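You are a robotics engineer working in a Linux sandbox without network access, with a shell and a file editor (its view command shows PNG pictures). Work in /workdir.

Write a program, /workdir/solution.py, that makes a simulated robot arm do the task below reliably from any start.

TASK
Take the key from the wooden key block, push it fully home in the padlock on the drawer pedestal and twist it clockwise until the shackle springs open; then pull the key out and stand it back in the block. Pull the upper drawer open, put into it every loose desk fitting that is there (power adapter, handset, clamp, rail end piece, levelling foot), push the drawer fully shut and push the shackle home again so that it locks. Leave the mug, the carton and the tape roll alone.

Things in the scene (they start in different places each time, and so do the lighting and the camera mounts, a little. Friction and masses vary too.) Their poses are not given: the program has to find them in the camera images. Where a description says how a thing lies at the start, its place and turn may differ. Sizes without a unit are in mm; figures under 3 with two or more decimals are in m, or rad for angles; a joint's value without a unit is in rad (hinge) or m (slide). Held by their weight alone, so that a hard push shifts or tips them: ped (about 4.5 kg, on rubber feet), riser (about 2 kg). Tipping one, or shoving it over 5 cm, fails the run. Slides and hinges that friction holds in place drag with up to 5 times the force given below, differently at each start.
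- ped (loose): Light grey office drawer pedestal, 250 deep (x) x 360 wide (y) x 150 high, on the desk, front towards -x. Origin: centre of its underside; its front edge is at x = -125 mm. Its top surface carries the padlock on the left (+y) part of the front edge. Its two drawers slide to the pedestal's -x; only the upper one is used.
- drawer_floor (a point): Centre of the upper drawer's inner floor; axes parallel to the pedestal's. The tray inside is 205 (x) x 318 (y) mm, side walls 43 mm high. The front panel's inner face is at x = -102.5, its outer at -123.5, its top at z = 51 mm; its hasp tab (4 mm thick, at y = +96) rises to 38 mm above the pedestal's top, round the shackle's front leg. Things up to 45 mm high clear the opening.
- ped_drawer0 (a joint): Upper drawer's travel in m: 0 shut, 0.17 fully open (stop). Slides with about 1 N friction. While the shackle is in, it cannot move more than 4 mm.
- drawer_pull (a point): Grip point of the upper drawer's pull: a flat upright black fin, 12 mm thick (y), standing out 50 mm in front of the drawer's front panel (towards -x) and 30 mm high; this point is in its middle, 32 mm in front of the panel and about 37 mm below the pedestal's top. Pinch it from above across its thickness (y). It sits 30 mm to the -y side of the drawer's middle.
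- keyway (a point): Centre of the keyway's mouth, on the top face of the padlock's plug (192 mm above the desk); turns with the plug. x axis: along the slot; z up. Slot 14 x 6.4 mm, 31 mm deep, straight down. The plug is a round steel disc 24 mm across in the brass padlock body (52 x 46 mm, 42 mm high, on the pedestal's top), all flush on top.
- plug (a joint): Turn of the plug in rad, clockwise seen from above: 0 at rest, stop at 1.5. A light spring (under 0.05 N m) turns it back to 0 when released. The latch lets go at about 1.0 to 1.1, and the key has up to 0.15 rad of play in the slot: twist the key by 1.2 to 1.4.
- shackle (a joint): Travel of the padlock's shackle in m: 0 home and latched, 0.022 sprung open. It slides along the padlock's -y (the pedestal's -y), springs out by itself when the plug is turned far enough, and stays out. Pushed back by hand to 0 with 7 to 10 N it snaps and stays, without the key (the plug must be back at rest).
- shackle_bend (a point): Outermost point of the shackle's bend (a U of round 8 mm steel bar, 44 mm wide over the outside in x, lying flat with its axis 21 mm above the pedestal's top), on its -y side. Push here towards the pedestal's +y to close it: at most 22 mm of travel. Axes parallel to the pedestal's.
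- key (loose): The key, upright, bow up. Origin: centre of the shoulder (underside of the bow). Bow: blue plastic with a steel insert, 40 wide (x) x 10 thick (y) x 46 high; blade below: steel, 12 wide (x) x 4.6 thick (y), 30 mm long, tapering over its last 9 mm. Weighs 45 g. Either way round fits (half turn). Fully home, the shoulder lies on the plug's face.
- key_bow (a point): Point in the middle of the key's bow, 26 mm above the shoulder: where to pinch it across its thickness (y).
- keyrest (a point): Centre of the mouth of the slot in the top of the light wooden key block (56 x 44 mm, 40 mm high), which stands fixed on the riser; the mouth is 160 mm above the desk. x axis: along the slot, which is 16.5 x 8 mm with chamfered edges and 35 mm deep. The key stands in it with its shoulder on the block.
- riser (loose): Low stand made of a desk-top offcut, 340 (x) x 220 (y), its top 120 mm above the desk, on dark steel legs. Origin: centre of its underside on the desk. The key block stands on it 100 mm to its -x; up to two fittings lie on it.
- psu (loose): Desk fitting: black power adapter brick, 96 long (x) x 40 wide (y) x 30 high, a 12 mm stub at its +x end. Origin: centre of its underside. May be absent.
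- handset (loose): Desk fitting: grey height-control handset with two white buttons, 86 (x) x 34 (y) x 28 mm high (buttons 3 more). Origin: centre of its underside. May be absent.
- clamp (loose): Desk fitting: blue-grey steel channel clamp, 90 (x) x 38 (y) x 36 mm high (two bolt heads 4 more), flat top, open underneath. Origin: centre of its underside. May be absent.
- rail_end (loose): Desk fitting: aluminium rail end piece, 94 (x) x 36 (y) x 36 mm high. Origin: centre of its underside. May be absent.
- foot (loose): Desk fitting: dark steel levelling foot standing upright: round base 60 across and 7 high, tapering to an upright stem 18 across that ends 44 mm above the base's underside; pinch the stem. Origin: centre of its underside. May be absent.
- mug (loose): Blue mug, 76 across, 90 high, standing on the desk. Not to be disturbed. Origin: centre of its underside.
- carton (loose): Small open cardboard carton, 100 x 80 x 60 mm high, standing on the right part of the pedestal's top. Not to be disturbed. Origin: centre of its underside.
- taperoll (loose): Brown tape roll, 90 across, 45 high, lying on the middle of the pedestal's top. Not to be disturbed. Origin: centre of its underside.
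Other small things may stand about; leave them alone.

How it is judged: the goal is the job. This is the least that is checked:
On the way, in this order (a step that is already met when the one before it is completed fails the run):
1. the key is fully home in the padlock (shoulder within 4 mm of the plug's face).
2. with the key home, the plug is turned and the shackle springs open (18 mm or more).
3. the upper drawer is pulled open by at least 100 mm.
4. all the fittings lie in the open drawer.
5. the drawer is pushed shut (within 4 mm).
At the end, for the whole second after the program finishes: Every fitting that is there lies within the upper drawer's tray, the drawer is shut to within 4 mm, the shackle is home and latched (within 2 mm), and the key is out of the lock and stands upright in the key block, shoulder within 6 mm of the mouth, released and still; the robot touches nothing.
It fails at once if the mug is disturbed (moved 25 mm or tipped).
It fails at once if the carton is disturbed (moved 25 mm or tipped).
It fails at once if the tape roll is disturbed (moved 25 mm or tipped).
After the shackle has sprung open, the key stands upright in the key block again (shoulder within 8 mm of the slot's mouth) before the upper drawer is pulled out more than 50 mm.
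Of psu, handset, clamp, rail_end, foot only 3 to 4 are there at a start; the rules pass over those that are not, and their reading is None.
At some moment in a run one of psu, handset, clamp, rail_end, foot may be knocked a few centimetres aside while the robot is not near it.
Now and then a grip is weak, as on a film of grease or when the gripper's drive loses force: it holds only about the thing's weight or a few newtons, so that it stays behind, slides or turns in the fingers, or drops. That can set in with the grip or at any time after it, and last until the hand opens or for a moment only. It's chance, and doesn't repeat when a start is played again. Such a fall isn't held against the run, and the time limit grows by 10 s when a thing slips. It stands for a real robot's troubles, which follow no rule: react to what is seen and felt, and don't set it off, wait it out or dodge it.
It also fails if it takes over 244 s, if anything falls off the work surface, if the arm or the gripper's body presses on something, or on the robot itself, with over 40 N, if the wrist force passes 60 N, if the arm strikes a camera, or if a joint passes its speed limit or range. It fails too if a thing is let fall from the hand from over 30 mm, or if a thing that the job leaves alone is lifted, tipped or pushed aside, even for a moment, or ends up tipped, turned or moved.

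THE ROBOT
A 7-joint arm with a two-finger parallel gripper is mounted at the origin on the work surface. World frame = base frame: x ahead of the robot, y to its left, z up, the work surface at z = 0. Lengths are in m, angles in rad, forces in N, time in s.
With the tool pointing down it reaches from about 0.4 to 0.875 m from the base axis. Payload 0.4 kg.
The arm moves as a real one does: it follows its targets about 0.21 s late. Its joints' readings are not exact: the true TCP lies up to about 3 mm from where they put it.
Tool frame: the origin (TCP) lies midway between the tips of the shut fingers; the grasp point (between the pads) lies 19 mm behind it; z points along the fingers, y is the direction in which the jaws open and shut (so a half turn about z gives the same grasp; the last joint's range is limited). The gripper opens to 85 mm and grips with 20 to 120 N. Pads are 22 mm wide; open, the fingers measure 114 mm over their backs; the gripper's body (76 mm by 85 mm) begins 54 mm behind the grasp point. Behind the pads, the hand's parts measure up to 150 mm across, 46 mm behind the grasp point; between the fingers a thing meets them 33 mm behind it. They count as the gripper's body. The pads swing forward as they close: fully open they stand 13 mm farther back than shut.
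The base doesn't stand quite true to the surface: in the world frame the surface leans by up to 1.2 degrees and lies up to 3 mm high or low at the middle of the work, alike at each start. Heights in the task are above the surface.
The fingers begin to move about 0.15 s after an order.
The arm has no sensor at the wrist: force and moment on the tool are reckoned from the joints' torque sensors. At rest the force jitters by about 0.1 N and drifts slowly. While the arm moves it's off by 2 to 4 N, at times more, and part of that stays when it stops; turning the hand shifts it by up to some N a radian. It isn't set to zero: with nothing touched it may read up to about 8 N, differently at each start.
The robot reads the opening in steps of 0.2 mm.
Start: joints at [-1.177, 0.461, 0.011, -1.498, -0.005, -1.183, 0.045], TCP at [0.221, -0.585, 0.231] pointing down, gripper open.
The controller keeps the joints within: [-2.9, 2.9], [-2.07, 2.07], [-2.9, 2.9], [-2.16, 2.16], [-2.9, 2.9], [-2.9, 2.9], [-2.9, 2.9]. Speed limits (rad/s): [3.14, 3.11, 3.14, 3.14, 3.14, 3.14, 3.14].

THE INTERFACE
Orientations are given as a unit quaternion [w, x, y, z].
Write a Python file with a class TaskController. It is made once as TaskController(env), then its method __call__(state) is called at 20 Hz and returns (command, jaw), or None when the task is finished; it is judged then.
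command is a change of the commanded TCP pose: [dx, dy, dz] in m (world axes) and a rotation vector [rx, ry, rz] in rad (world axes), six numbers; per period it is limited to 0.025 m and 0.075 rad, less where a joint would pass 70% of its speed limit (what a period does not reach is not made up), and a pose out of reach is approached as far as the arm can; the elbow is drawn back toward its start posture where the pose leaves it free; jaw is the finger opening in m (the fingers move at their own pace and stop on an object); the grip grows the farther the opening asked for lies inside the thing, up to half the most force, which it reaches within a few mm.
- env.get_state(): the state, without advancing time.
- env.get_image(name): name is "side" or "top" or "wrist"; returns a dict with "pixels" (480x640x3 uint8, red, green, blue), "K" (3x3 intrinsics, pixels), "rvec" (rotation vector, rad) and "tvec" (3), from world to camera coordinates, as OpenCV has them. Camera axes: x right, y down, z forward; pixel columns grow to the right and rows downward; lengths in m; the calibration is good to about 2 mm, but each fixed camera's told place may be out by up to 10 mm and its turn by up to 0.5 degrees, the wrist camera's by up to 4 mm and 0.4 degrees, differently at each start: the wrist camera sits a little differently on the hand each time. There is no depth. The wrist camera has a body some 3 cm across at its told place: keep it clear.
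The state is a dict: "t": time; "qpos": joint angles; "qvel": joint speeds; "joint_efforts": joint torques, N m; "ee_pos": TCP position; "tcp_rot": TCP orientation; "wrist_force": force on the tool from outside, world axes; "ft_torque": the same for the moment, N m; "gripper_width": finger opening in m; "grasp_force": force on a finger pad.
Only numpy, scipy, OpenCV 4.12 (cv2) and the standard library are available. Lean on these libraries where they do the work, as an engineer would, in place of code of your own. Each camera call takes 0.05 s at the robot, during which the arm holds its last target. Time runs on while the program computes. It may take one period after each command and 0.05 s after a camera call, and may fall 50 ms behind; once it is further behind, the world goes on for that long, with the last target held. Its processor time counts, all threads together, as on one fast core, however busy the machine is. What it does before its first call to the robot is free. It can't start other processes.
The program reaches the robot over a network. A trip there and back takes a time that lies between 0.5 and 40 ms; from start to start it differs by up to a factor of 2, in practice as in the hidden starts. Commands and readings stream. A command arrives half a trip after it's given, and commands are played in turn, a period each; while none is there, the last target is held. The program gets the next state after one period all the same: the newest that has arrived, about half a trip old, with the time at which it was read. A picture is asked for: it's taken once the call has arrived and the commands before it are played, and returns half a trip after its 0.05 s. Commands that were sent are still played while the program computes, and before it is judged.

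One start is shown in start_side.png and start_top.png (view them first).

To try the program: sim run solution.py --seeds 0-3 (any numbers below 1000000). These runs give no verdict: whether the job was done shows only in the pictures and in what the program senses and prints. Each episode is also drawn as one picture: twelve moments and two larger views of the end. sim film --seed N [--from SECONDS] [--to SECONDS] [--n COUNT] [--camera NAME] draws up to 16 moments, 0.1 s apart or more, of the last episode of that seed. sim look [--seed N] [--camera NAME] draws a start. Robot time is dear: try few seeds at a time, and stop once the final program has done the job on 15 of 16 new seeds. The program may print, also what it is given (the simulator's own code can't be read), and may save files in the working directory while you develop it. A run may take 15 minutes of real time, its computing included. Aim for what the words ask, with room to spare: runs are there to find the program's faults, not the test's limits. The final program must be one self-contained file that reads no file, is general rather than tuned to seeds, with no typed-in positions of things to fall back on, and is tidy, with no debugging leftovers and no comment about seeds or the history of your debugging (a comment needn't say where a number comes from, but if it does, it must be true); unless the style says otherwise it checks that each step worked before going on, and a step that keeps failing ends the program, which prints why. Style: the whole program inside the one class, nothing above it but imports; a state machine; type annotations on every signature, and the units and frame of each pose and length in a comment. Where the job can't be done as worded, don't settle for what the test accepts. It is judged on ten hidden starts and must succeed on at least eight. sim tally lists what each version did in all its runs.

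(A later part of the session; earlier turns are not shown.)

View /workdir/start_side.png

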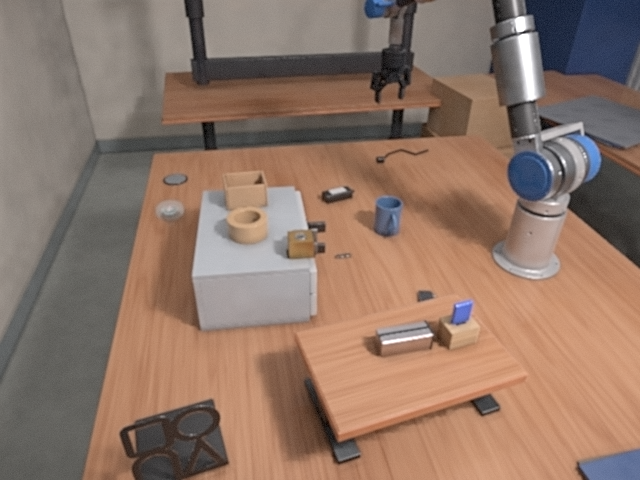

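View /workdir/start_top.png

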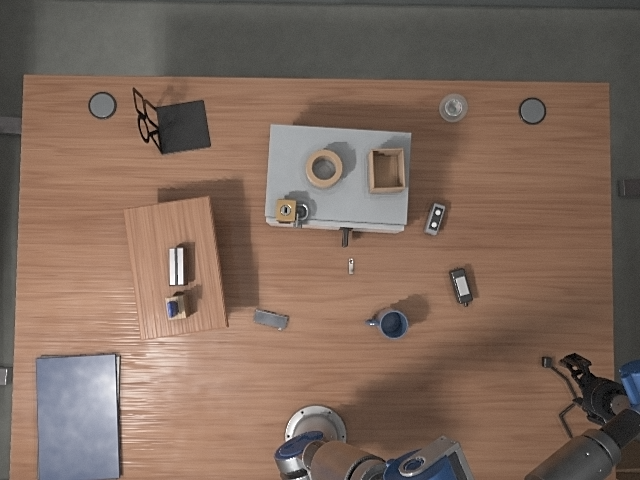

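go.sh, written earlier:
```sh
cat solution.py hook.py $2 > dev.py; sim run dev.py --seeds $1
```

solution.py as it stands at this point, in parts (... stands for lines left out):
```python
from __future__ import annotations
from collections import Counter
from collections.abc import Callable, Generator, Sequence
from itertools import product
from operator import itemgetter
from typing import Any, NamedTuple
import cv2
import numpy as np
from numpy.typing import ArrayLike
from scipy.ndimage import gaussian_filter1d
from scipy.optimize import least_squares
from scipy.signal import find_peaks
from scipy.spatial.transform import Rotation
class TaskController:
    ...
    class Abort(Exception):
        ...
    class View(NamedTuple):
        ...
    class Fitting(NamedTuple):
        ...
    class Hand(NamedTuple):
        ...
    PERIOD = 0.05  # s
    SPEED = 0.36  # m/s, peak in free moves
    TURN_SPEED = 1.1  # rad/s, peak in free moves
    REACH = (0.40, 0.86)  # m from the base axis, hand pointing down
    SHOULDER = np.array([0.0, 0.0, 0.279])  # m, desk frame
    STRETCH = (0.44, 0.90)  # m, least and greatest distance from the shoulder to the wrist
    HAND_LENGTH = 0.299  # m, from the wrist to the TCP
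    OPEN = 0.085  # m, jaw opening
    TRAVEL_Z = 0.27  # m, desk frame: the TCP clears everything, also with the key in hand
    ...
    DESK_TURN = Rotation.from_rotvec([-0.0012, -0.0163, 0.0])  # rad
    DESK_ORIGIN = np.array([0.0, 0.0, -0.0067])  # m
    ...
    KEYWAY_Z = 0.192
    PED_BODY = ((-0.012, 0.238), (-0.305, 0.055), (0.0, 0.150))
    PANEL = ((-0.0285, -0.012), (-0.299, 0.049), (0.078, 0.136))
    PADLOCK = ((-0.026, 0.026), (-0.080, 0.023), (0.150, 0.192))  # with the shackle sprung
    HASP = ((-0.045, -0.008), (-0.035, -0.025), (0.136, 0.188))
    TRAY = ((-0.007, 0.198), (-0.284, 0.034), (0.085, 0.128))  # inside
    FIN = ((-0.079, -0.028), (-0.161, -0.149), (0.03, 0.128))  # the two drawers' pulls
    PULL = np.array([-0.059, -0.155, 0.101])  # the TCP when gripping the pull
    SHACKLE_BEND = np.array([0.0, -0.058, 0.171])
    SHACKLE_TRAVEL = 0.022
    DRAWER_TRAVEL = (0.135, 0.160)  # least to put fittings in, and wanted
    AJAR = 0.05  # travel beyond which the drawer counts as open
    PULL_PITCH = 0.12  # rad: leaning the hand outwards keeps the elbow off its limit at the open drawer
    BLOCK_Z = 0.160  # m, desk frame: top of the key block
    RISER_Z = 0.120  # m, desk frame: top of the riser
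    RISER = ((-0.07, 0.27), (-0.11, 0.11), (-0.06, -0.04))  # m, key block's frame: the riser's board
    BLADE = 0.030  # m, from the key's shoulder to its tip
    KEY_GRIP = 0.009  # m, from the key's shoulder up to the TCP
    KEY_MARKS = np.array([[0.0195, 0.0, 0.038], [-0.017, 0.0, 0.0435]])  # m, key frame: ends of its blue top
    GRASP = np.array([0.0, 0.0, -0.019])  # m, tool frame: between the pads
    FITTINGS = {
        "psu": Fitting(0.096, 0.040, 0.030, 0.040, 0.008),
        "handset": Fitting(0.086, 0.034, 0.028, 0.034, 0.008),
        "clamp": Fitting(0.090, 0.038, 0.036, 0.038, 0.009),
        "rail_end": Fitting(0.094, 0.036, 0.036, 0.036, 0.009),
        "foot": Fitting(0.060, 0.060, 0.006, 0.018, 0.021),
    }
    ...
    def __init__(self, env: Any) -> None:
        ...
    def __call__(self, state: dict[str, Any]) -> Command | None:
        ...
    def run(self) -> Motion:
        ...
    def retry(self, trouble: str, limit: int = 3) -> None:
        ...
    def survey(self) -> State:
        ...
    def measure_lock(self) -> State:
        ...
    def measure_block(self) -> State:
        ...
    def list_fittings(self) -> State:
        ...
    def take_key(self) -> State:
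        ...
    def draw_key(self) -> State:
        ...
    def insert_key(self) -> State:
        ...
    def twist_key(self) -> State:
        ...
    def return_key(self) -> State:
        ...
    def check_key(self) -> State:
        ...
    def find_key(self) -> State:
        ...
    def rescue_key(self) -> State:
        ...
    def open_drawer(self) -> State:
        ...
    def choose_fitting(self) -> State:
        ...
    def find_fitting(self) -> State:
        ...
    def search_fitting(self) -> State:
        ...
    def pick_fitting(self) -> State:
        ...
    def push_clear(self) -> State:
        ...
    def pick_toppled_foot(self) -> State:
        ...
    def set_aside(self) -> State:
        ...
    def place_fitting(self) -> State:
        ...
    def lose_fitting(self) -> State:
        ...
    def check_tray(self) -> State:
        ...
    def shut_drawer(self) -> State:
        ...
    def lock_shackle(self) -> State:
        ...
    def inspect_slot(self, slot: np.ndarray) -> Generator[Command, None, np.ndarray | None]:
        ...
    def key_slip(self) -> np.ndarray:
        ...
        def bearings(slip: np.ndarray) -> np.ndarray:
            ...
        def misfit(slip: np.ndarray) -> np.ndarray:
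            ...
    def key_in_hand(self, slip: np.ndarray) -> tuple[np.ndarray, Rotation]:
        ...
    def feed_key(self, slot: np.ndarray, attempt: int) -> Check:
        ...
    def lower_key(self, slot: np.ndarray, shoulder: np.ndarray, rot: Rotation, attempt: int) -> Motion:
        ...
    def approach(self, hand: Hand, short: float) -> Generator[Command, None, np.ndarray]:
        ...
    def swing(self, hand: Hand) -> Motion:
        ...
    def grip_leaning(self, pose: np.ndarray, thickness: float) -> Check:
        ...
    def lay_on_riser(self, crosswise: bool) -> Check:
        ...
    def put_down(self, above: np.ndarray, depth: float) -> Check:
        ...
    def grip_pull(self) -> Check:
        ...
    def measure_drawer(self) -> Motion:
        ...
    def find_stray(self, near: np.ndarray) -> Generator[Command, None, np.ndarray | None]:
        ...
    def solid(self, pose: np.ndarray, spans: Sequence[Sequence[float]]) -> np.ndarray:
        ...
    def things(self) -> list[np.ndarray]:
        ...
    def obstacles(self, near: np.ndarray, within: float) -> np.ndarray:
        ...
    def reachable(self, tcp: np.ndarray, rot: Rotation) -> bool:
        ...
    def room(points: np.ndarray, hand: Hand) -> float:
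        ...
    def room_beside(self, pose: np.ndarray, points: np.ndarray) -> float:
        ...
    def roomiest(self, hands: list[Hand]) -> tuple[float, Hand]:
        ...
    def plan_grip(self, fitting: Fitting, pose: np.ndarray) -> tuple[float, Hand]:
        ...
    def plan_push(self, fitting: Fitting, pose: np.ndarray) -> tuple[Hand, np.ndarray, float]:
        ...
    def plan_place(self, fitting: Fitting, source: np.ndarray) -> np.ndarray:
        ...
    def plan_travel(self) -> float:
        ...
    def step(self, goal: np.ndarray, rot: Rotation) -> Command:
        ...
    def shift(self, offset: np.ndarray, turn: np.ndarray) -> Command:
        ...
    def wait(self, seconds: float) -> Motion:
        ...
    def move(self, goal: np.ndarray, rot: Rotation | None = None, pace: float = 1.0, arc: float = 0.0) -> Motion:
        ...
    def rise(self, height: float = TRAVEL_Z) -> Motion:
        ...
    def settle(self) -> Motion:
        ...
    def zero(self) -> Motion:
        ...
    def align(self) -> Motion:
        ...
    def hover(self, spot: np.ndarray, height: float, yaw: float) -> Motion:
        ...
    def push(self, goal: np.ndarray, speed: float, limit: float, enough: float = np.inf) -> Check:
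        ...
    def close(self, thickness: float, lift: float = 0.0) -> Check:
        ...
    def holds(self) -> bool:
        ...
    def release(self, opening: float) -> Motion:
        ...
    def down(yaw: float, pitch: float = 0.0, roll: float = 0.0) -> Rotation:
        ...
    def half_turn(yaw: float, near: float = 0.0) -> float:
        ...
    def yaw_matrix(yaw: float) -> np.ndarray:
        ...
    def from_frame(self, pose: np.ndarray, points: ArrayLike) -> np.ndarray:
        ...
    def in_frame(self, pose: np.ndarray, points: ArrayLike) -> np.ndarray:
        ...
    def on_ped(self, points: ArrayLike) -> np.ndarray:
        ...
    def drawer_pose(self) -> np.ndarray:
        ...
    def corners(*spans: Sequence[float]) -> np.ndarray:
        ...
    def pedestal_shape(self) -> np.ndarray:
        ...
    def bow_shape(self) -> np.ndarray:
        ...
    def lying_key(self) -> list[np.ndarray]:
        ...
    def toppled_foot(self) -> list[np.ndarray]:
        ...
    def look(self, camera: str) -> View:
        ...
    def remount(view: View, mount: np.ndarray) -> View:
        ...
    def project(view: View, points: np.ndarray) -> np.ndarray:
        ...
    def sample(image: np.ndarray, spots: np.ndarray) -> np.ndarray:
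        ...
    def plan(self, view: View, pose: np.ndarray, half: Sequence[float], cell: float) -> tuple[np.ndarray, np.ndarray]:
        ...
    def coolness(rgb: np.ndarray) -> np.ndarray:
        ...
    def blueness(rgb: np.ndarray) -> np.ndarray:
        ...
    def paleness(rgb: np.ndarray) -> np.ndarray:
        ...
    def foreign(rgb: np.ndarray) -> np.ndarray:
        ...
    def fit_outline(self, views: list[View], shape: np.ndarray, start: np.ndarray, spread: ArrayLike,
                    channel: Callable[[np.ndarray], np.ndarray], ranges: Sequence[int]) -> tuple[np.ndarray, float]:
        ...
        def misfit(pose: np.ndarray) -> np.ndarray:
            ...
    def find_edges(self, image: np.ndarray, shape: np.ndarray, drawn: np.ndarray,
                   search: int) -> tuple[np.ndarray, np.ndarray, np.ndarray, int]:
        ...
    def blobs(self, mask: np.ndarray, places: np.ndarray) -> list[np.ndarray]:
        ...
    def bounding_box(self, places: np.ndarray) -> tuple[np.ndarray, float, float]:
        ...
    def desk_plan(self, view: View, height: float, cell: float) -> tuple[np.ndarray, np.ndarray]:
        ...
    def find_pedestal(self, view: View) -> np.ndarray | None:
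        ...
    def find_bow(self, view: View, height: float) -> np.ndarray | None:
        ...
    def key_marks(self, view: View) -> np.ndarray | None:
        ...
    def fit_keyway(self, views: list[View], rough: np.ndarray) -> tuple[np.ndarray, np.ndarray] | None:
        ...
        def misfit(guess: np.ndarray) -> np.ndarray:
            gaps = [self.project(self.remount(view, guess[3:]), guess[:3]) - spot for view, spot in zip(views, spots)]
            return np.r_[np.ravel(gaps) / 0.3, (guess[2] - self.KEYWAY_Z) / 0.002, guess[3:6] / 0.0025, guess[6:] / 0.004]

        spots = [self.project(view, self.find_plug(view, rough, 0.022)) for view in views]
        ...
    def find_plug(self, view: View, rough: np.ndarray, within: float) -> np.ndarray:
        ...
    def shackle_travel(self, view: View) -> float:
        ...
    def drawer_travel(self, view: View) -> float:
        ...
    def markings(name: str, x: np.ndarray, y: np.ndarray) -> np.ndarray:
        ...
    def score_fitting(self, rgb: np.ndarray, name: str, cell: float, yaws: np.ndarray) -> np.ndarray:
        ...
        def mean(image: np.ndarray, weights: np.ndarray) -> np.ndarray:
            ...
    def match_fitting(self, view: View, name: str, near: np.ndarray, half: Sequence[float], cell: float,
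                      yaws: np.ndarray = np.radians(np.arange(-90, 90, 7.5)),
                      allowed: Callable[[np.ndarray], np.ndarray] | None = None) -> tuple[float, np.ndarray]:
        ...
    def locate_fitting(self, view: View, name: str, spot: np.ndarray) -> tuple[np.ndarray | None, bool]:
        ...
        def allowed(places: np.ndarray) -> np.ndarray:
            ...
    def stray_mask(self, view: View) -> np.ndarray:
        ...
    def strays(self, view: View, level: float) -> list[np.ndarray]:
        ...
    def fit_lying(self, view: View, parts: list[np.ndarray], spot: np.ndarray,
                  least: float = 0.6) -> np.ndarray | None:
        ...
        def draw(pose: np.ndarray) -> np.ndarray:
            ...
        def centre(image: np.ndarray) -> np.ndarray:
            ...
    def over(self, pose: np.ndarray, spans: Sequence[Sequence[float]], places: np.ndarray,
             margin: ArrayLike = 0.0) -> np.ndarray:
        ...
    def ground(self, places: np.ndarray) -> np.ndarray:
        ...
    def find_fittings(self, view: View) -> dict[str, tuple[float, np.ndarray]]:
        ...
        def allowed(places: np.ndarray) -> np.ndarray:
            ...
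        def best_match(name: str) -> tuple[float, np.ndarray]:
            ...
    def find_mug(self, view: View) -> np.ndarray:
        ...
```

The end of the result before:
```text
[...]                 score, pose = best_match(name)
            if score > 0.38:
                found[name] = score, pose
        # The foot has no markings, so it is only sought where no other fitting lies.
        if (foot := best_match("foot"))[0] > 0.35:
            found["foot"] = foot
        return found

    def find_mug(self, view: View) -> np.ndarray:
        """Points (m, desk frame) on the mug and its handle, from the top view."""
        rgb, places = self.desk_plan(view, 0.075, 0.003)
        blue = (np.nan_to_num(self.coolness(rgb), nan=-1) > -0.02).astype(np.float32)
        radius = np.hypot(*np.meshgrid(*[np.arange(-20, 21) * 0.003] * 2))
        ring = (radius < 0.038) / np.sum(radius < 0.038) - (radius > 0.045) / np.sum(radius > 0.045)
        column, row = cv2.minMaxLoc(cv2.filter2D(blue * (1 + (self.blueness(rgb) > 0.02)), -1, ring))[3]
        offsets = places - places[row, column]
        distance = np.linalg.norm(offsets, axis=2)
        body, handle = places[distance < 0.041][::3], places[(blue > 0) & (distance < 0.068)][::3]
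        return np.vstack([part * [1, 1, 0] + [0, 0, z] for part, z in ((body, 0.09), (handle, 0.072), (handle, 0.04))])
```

```bash
cd /workdir && python3 - <<'E'
s=open('solution.py').read()
a="            return np.r_[np.ravel(gaps) / 0.3, (guess[2] - self.KEYWAY_Z) / 0.002, guess[3:6] / 0.0025, guess[6:] / 0.004]\n"
b="            return np.r_[np.ravel(gaps) / 0.3, (guess[2] - self.KEYWAY_Z) / 0.002,\n                         guess[3:6] / 0.0025, guess[6:] / 0.004]\n"
print(s.count(a))
open('solution.py','w').write(s.replace(a,b))
E
awk 'length>120{print FNR}' solution.py; md5sum solution.py; sim run solution.py --seeds 300-303 | grep -vE "drawn|printed"; sim tally | tail -2; cat fin.py
```

```text
1
6674a08f9a66005fd8212b86ea71f33a  solution.py
seed 300: ran (124.37 s, 4.11 s of it while the program computed)
  peaks (forces smoothed over 0.04 s; joint_speed as a share of its limit): {'wrist_N': 25.19, 'joint_speed': 0.34}
    Done: fittings stowed, drawer shut and locked, key in its block.
seed 301: ran (142.02 s, 5.47 s of it while the program computed)
  peaks (forces smoothed over 0.04 s; joint_speed as a share of its limit): {'wrist_N': 25.61, 'joint_speed': 0.35}
    Done: fittings stowed, drawer shut and locked, key in its block.
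seed 302: ran (124.69 s, 4.09 s of it while the program computed)
  peaks (forces smoothed over 0.04 s; joint_speed as a share of its limit): {'wrist_N': 25.65, 'joint_speed': 0.33}
    Done: fittings stowed, drawer shut and locked, key in its block.
seed 303: ran (124.93 s, 4.21 s of it while the program computed)
  peaks (forces smoothed over 0.04 s; joint_speed as a share of its limit): {'wrist_N': 27.55, 'joint_speed': 0.34}
    Done: fittings stowed, drawer shut and locked, key in its block.
4 run
version 15, dev.py: 2 runs, on seeds 209-210; peak wrist force 26 N, highest fall 0 mm, largest shift of a thing to be left alone 0 mm
version 16, solution.py as it stands: 4 runs, on seeds 300-303; peak wrist force 28 N, highest fall 0 mm, largest shift of a thing to be left alone 0 mm
import sys,glob,cv2,subprocess,numpy as np,os
O=[]
for s in sys.argv[1:]:
    f=max(glob.glob(f'pics/film_*_{s}.png'),key=os.path.getmtime); e=cv2.imread(f)[-450:]
    l=subprocess.check_output(['sim','look','--seed',s,'--camera','top'],text=True).split()[-1]
    O.append(np.hstack([cv2.resize(cv2.imread(l),(600,450),interpolation=cv2.INTER_AREA)[60:380],e[60:380,600:],e[:320,:600]]))
cv2.imwrite('m1.png',np.vstack(O))
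```

```bash
cd /workdir && python3 fin.py 300 301 302 303
```

View /workdir/m1.png

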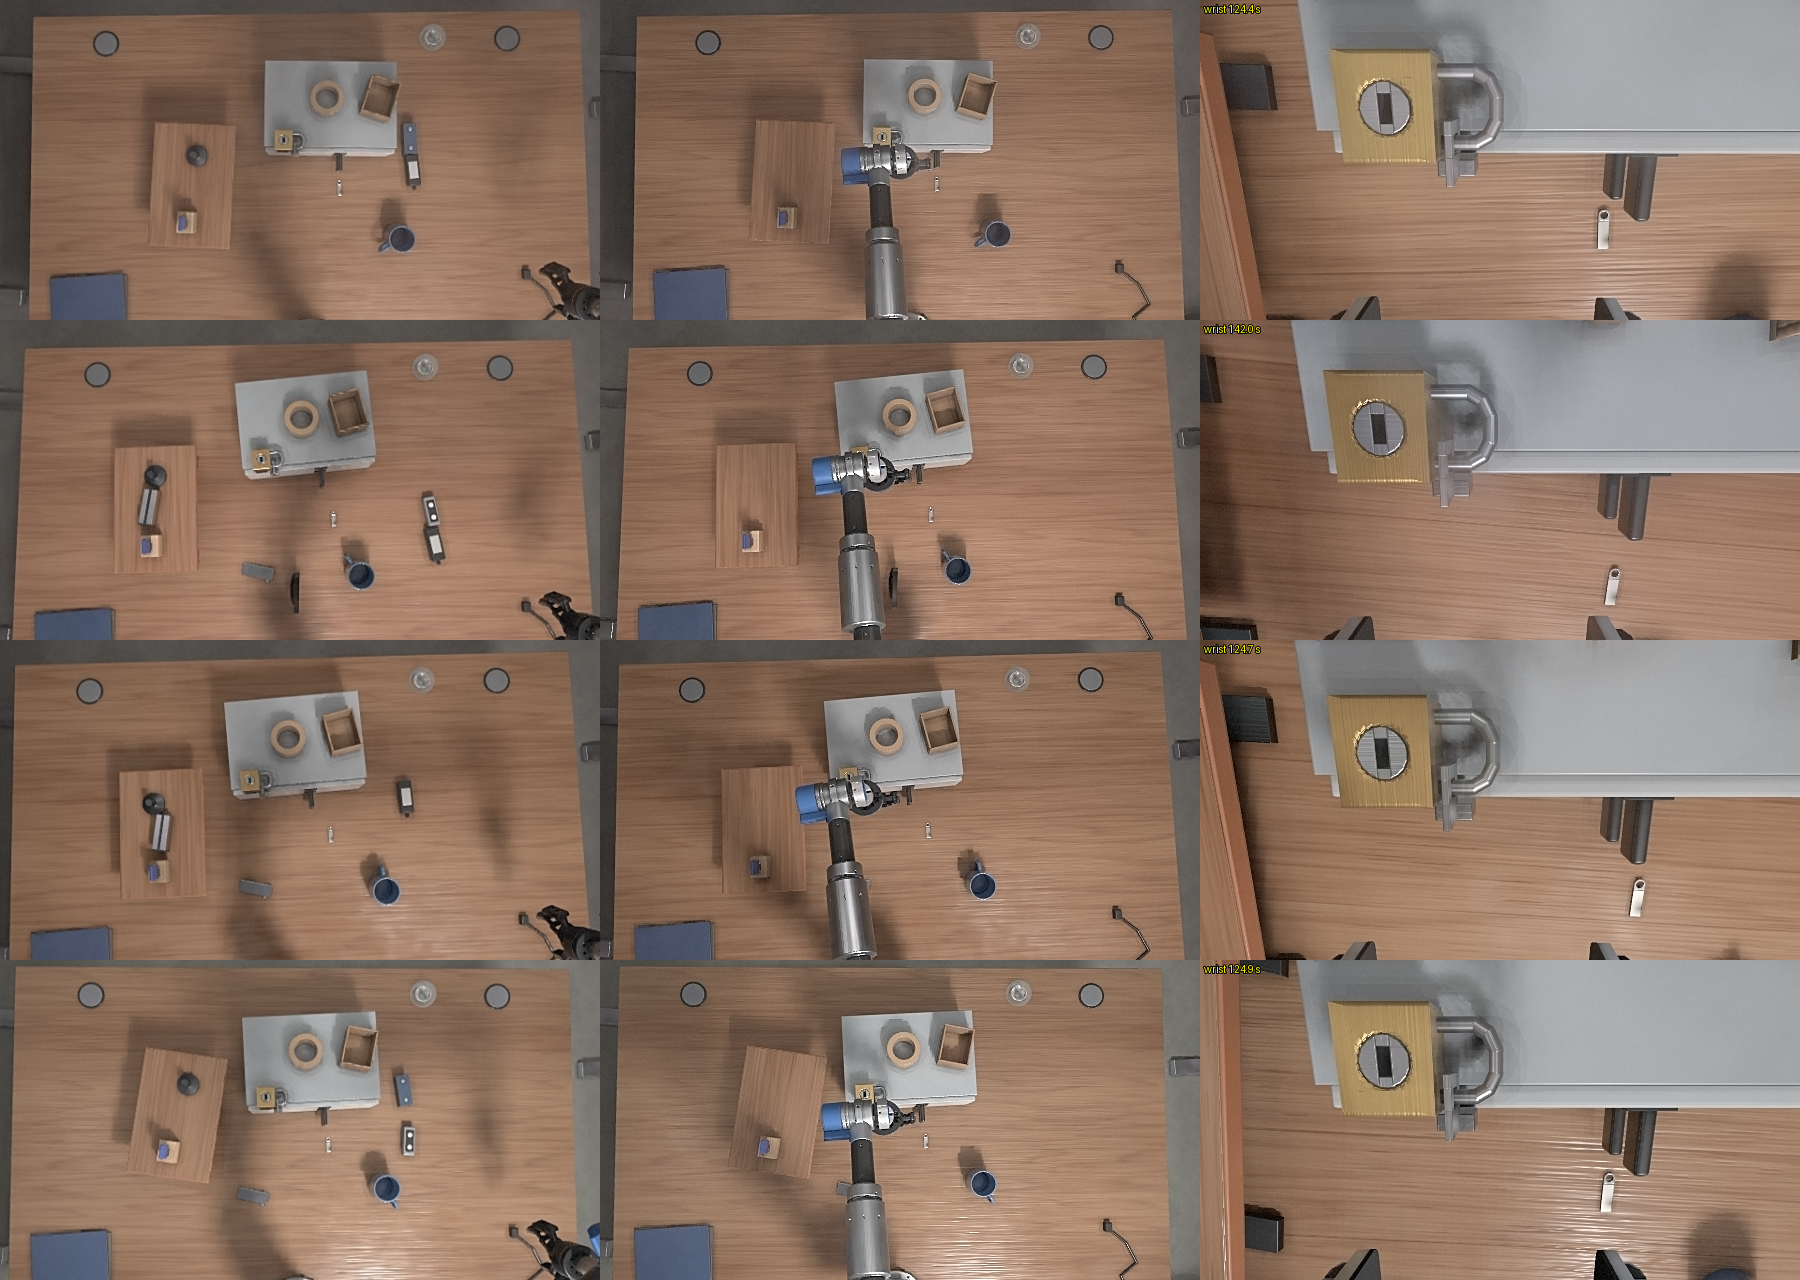

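```bash
cd /workdir && sim run solution.py --seeds 304-307 | grep -vE "drawn|printed"; sim tally | tail -1; python3 fin.py 304 305 306 307
```

View /workdir/m1.png

```text
seed 304: ran (126.47 s, 4.39 s of it while the program computed)
  peaks (forces smoothed over 0.04 s; joint_speed as a share of its limit): {'wrist_N': 25.99, 'joint_speed': 0.34}
    Done: fittings stowed, drawer shut and locked, key in its block.
seed 305: ran (187.87 s, 5.78 s of it while the program computed)
  peaks (forces smoothed over 0.04 s; joint_speed as a share of its limit): {'wrist_N': 24.41, 'joint_speed': 0.33}
    Trying again: there is no room for the hand at the clamp.
    Trying again: there is no room for the hand at the clamp.
    Trying again: there is no room for the hand at the clamp.
    Done: fittings stowed, drawer shut and locked, key in its block.
seed 306: ran (137.02 s, 4.48 s of it while the program computed)
  peaks (forces smoothed over 0.04 s; joint_speed as a share of its limit): {'wrist_N': 30.04, 'joint_speed': 0.35}
    Done: fittings stowed, drawer shut and locked, key in its block.
seed 307: ran (167.02 s, 3.98 s of it while the program computed)
  peaks (forces smoothed over 0.04 s; joint_speed as a share of its limit): {'wrist_N': 31.75, 'joint_speed': 0.34}
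    Trying again: the key does not go home in the padlock.
    Trying again: the key does not go home in the padlock.
    Trying again: the key does not go home in the padlock.
    Trying again: the key does not go home in the padlock.
    Trying again: the key does not go home in the padlock.
    Trying again: the key does not go home in the padlock.
    Done: fittings stowed, drawer shut and locked, key in its block.
4 run
version 16, solution.py as it stands: 8 runs, on seeds 300-307; peak wrist force 32 N, highest fall 0 mm, largest shift of a thing to be left alone 0 mm
```

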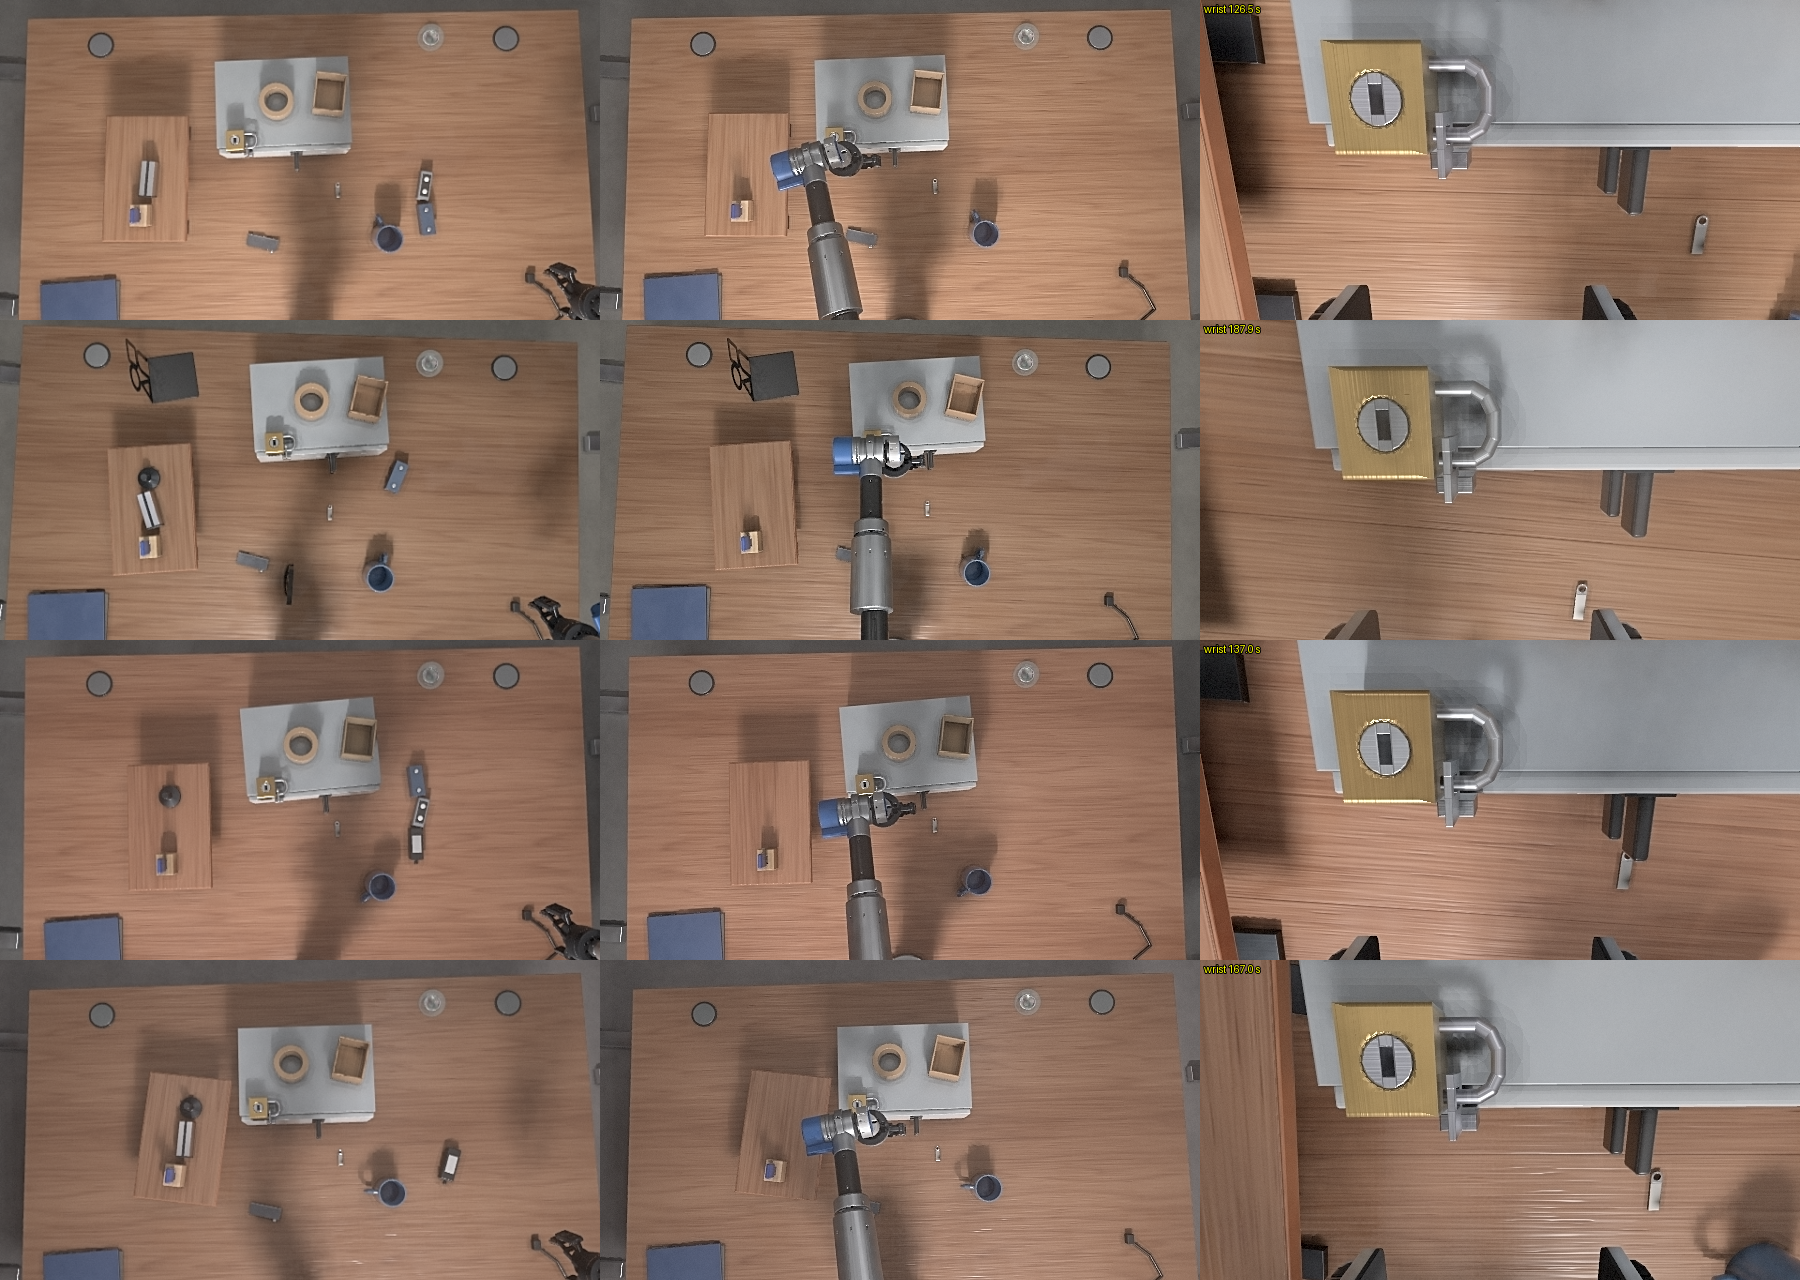

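```bash
cd /workdir && sim film --seed 307 --from 24 --to 84 --n 16 --camera wrist; cat go.sh hook.py an.py
```

```text
picture: /workdir/pics/part_37_307.png
cat solution.py hook.py $2 > dev.py; sim run dev.py --seeds $1

import pickle, time
_B=TaskController
class _Env:
    def __init__(s,e,o): s.e=e; s.o=o
    def get_image(s,n):
        i=s.e.get_image(n); s.o._ims.append((s.o._t,s.o._st,n,i)); return i
class TaskController(_B):
    def __init__(s,env):
        np.set_printoptions(precision=4,suppress=True,linewidth=200)
        s._ims=[]; s._log=[]; s._t=0; s._st=''; s._ev=[]
        _B.__init__(s,_Env(env,s))
    def _dump(s):
        keep={k:v for k,v in s.__dict__.items() if k in('mount','ped','block','key','top_shift','drawer','slots')}
        fn='d/r_%d.pkl'%(int(abs(s._ims[0][3]['tvec'][0])*1e7)%100000)
        if not hasattr(s,'_f'): s._f=open(fn,'wb'); s._n=[0,0]; print(fn)
        pickle.dump((s._log[s._n[0]:],s._ims[s._n[1]:],keep),s._f); s._f.flush(); s._n=[len(s._log),len(s._ims)]
    def __call__(s,st):
        s._t=st['t']
        r=_B.__call__(s,st)
        f=s.machine.gi_frame; n=f.f_locals['state'] if f else 'end'
        if n!=s._st: print('[%.1f %s]'%(s._t,n),end=' '); s._st=n
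        s._log.append(np.r_[s._t,s.pos,s.goal,s.force,s.width,s.jaw,st['grasp_force'],s.rot.as_euler('ZYX')[0],st['ft_torque'],st['qpos']])
        if r is None or len(s._log)%5==0: s._dump()
        return r
import pickle,cv2,numpy as np,glob
from mont import mont
from scipy.spatial.transform import Rotation as R
from scipy.optimize import least_squares
np.set_printoptions(precision=4,suppress=True,linewidth=150)
def cam(i):
    Rc=cv2.Rodrigues(np.array(i['rvec'],float))[0]; return Rc.T,-Rc.T@np.array(i['tvec'])
def cal(i,c):
    Rw,p=cam(i); return Rw@R.from_rotvec(c[3:6]).as_matrix(),p+Rw@c[:3]
def proj(i,P,c=np.zeros(6)):
    Rw,p=cal(i,c); q=(np.atleast_2d(P)-p)@Rw@np.array(i['K']).T; return q[:,:2]/q[:,2:]
def back(i,uv,z,c=np.zeros(6)):
    Rw,p=cal(i,c); d=Rw@np.linalg.solve(i['K'],[uv[0],uv[1],1]); return p+d*(z-p[2])/d[2]
def ortho(i,P,yaw,hx,hy,res,c=np.zeros(6)):
    x,y=np.meshgrid(np.arange(-round(hx/res),round(hx/res)+1)*res,np.arange(-round(hy/res),round(hy/res)+1)*res)
    W=np.c_[x.ravel(),y.ravel(),0*x.ravel()]@R.from_euler('z',yaw).as_matrix().T+P
    uv=proj(i,W,c).reshape(*x.shape,2).astype('f4')
    return cv2.remap(i['pixels'],uv,None,cv2.INTER_LINEAR)
def load(f):
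    log,ims=pickle.load(open(f,'rb')); return log,{t:i for t,s,i in ims}
LOCK={'34347':[.6193,.1009,.192],'14561':[.6366,.0815,.192],'72067':[.6279,.1278,.192]}
def run(n):
    f=open(f'd/r_{n}.pkl','rb'); L=[];I=[]
    while True:
        try: l,i,k=pickle.load(f)
        except EOFError: break
        L+=l;I+=i
    return np.array(L),I,k
def show(L,a,b,st=1):
    for r in L[(L[:,0]>=a)&(L[:,0]<=b)][::st]: print('%.2f'%r[0],(r[1:4]*1e3).round(1),((r[4:7]-r[1:4])*1e3).round(1),r[7:10].round(1),'w%.1f j%.0f g%.1f yaw%.2f'%(r[10]*1e3,r[11]*1e3,r[12],r[13]))
def pics(I,a,b,fn='m1.png',c=4,sc=.75):
    O=[]
    for t,s,n,i in I:
        if a<=t<=b: p=i['pixels'].copy(); cv2.putText(p,'%.1f %s'%(t,s),(5,25),0,.8,(0,255,0),2); O.append(p)
    mont(O,fn,c,sc)
class Env:
    def get_image(s,n): return s.i
def ctl(k):
    from solution import TaskController as T
    c=T(Env()); c.__dict__.update(k); return c
def view(c,I,t,cam='wrist'):
    c.env.i=min([x for x in I if x[2]==cam],key=lambda x:abs(x[0]-t))[3]; return c.look(cam)
def over(c,v,pts,cen,h=(70,90),s=4):
    u,w=np.int32(cen); im=cv2.resize(c.env.i['pixels'][w-h[1]:w+h[1],u-h[0]:u+h[0]],None,fx=s,fy=s,interpolation=cv2.INTER_CUBIC)
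    q=((c.project(v,pts)-[u-h[0],w-h[1]]+.5)*s-.5).astype('f4'); cv2.polylines(im,[np.int32(cv2.convexHull(q))],True,(255,0,0),1); return im
```

View /workdir/pics/part_37_307.png

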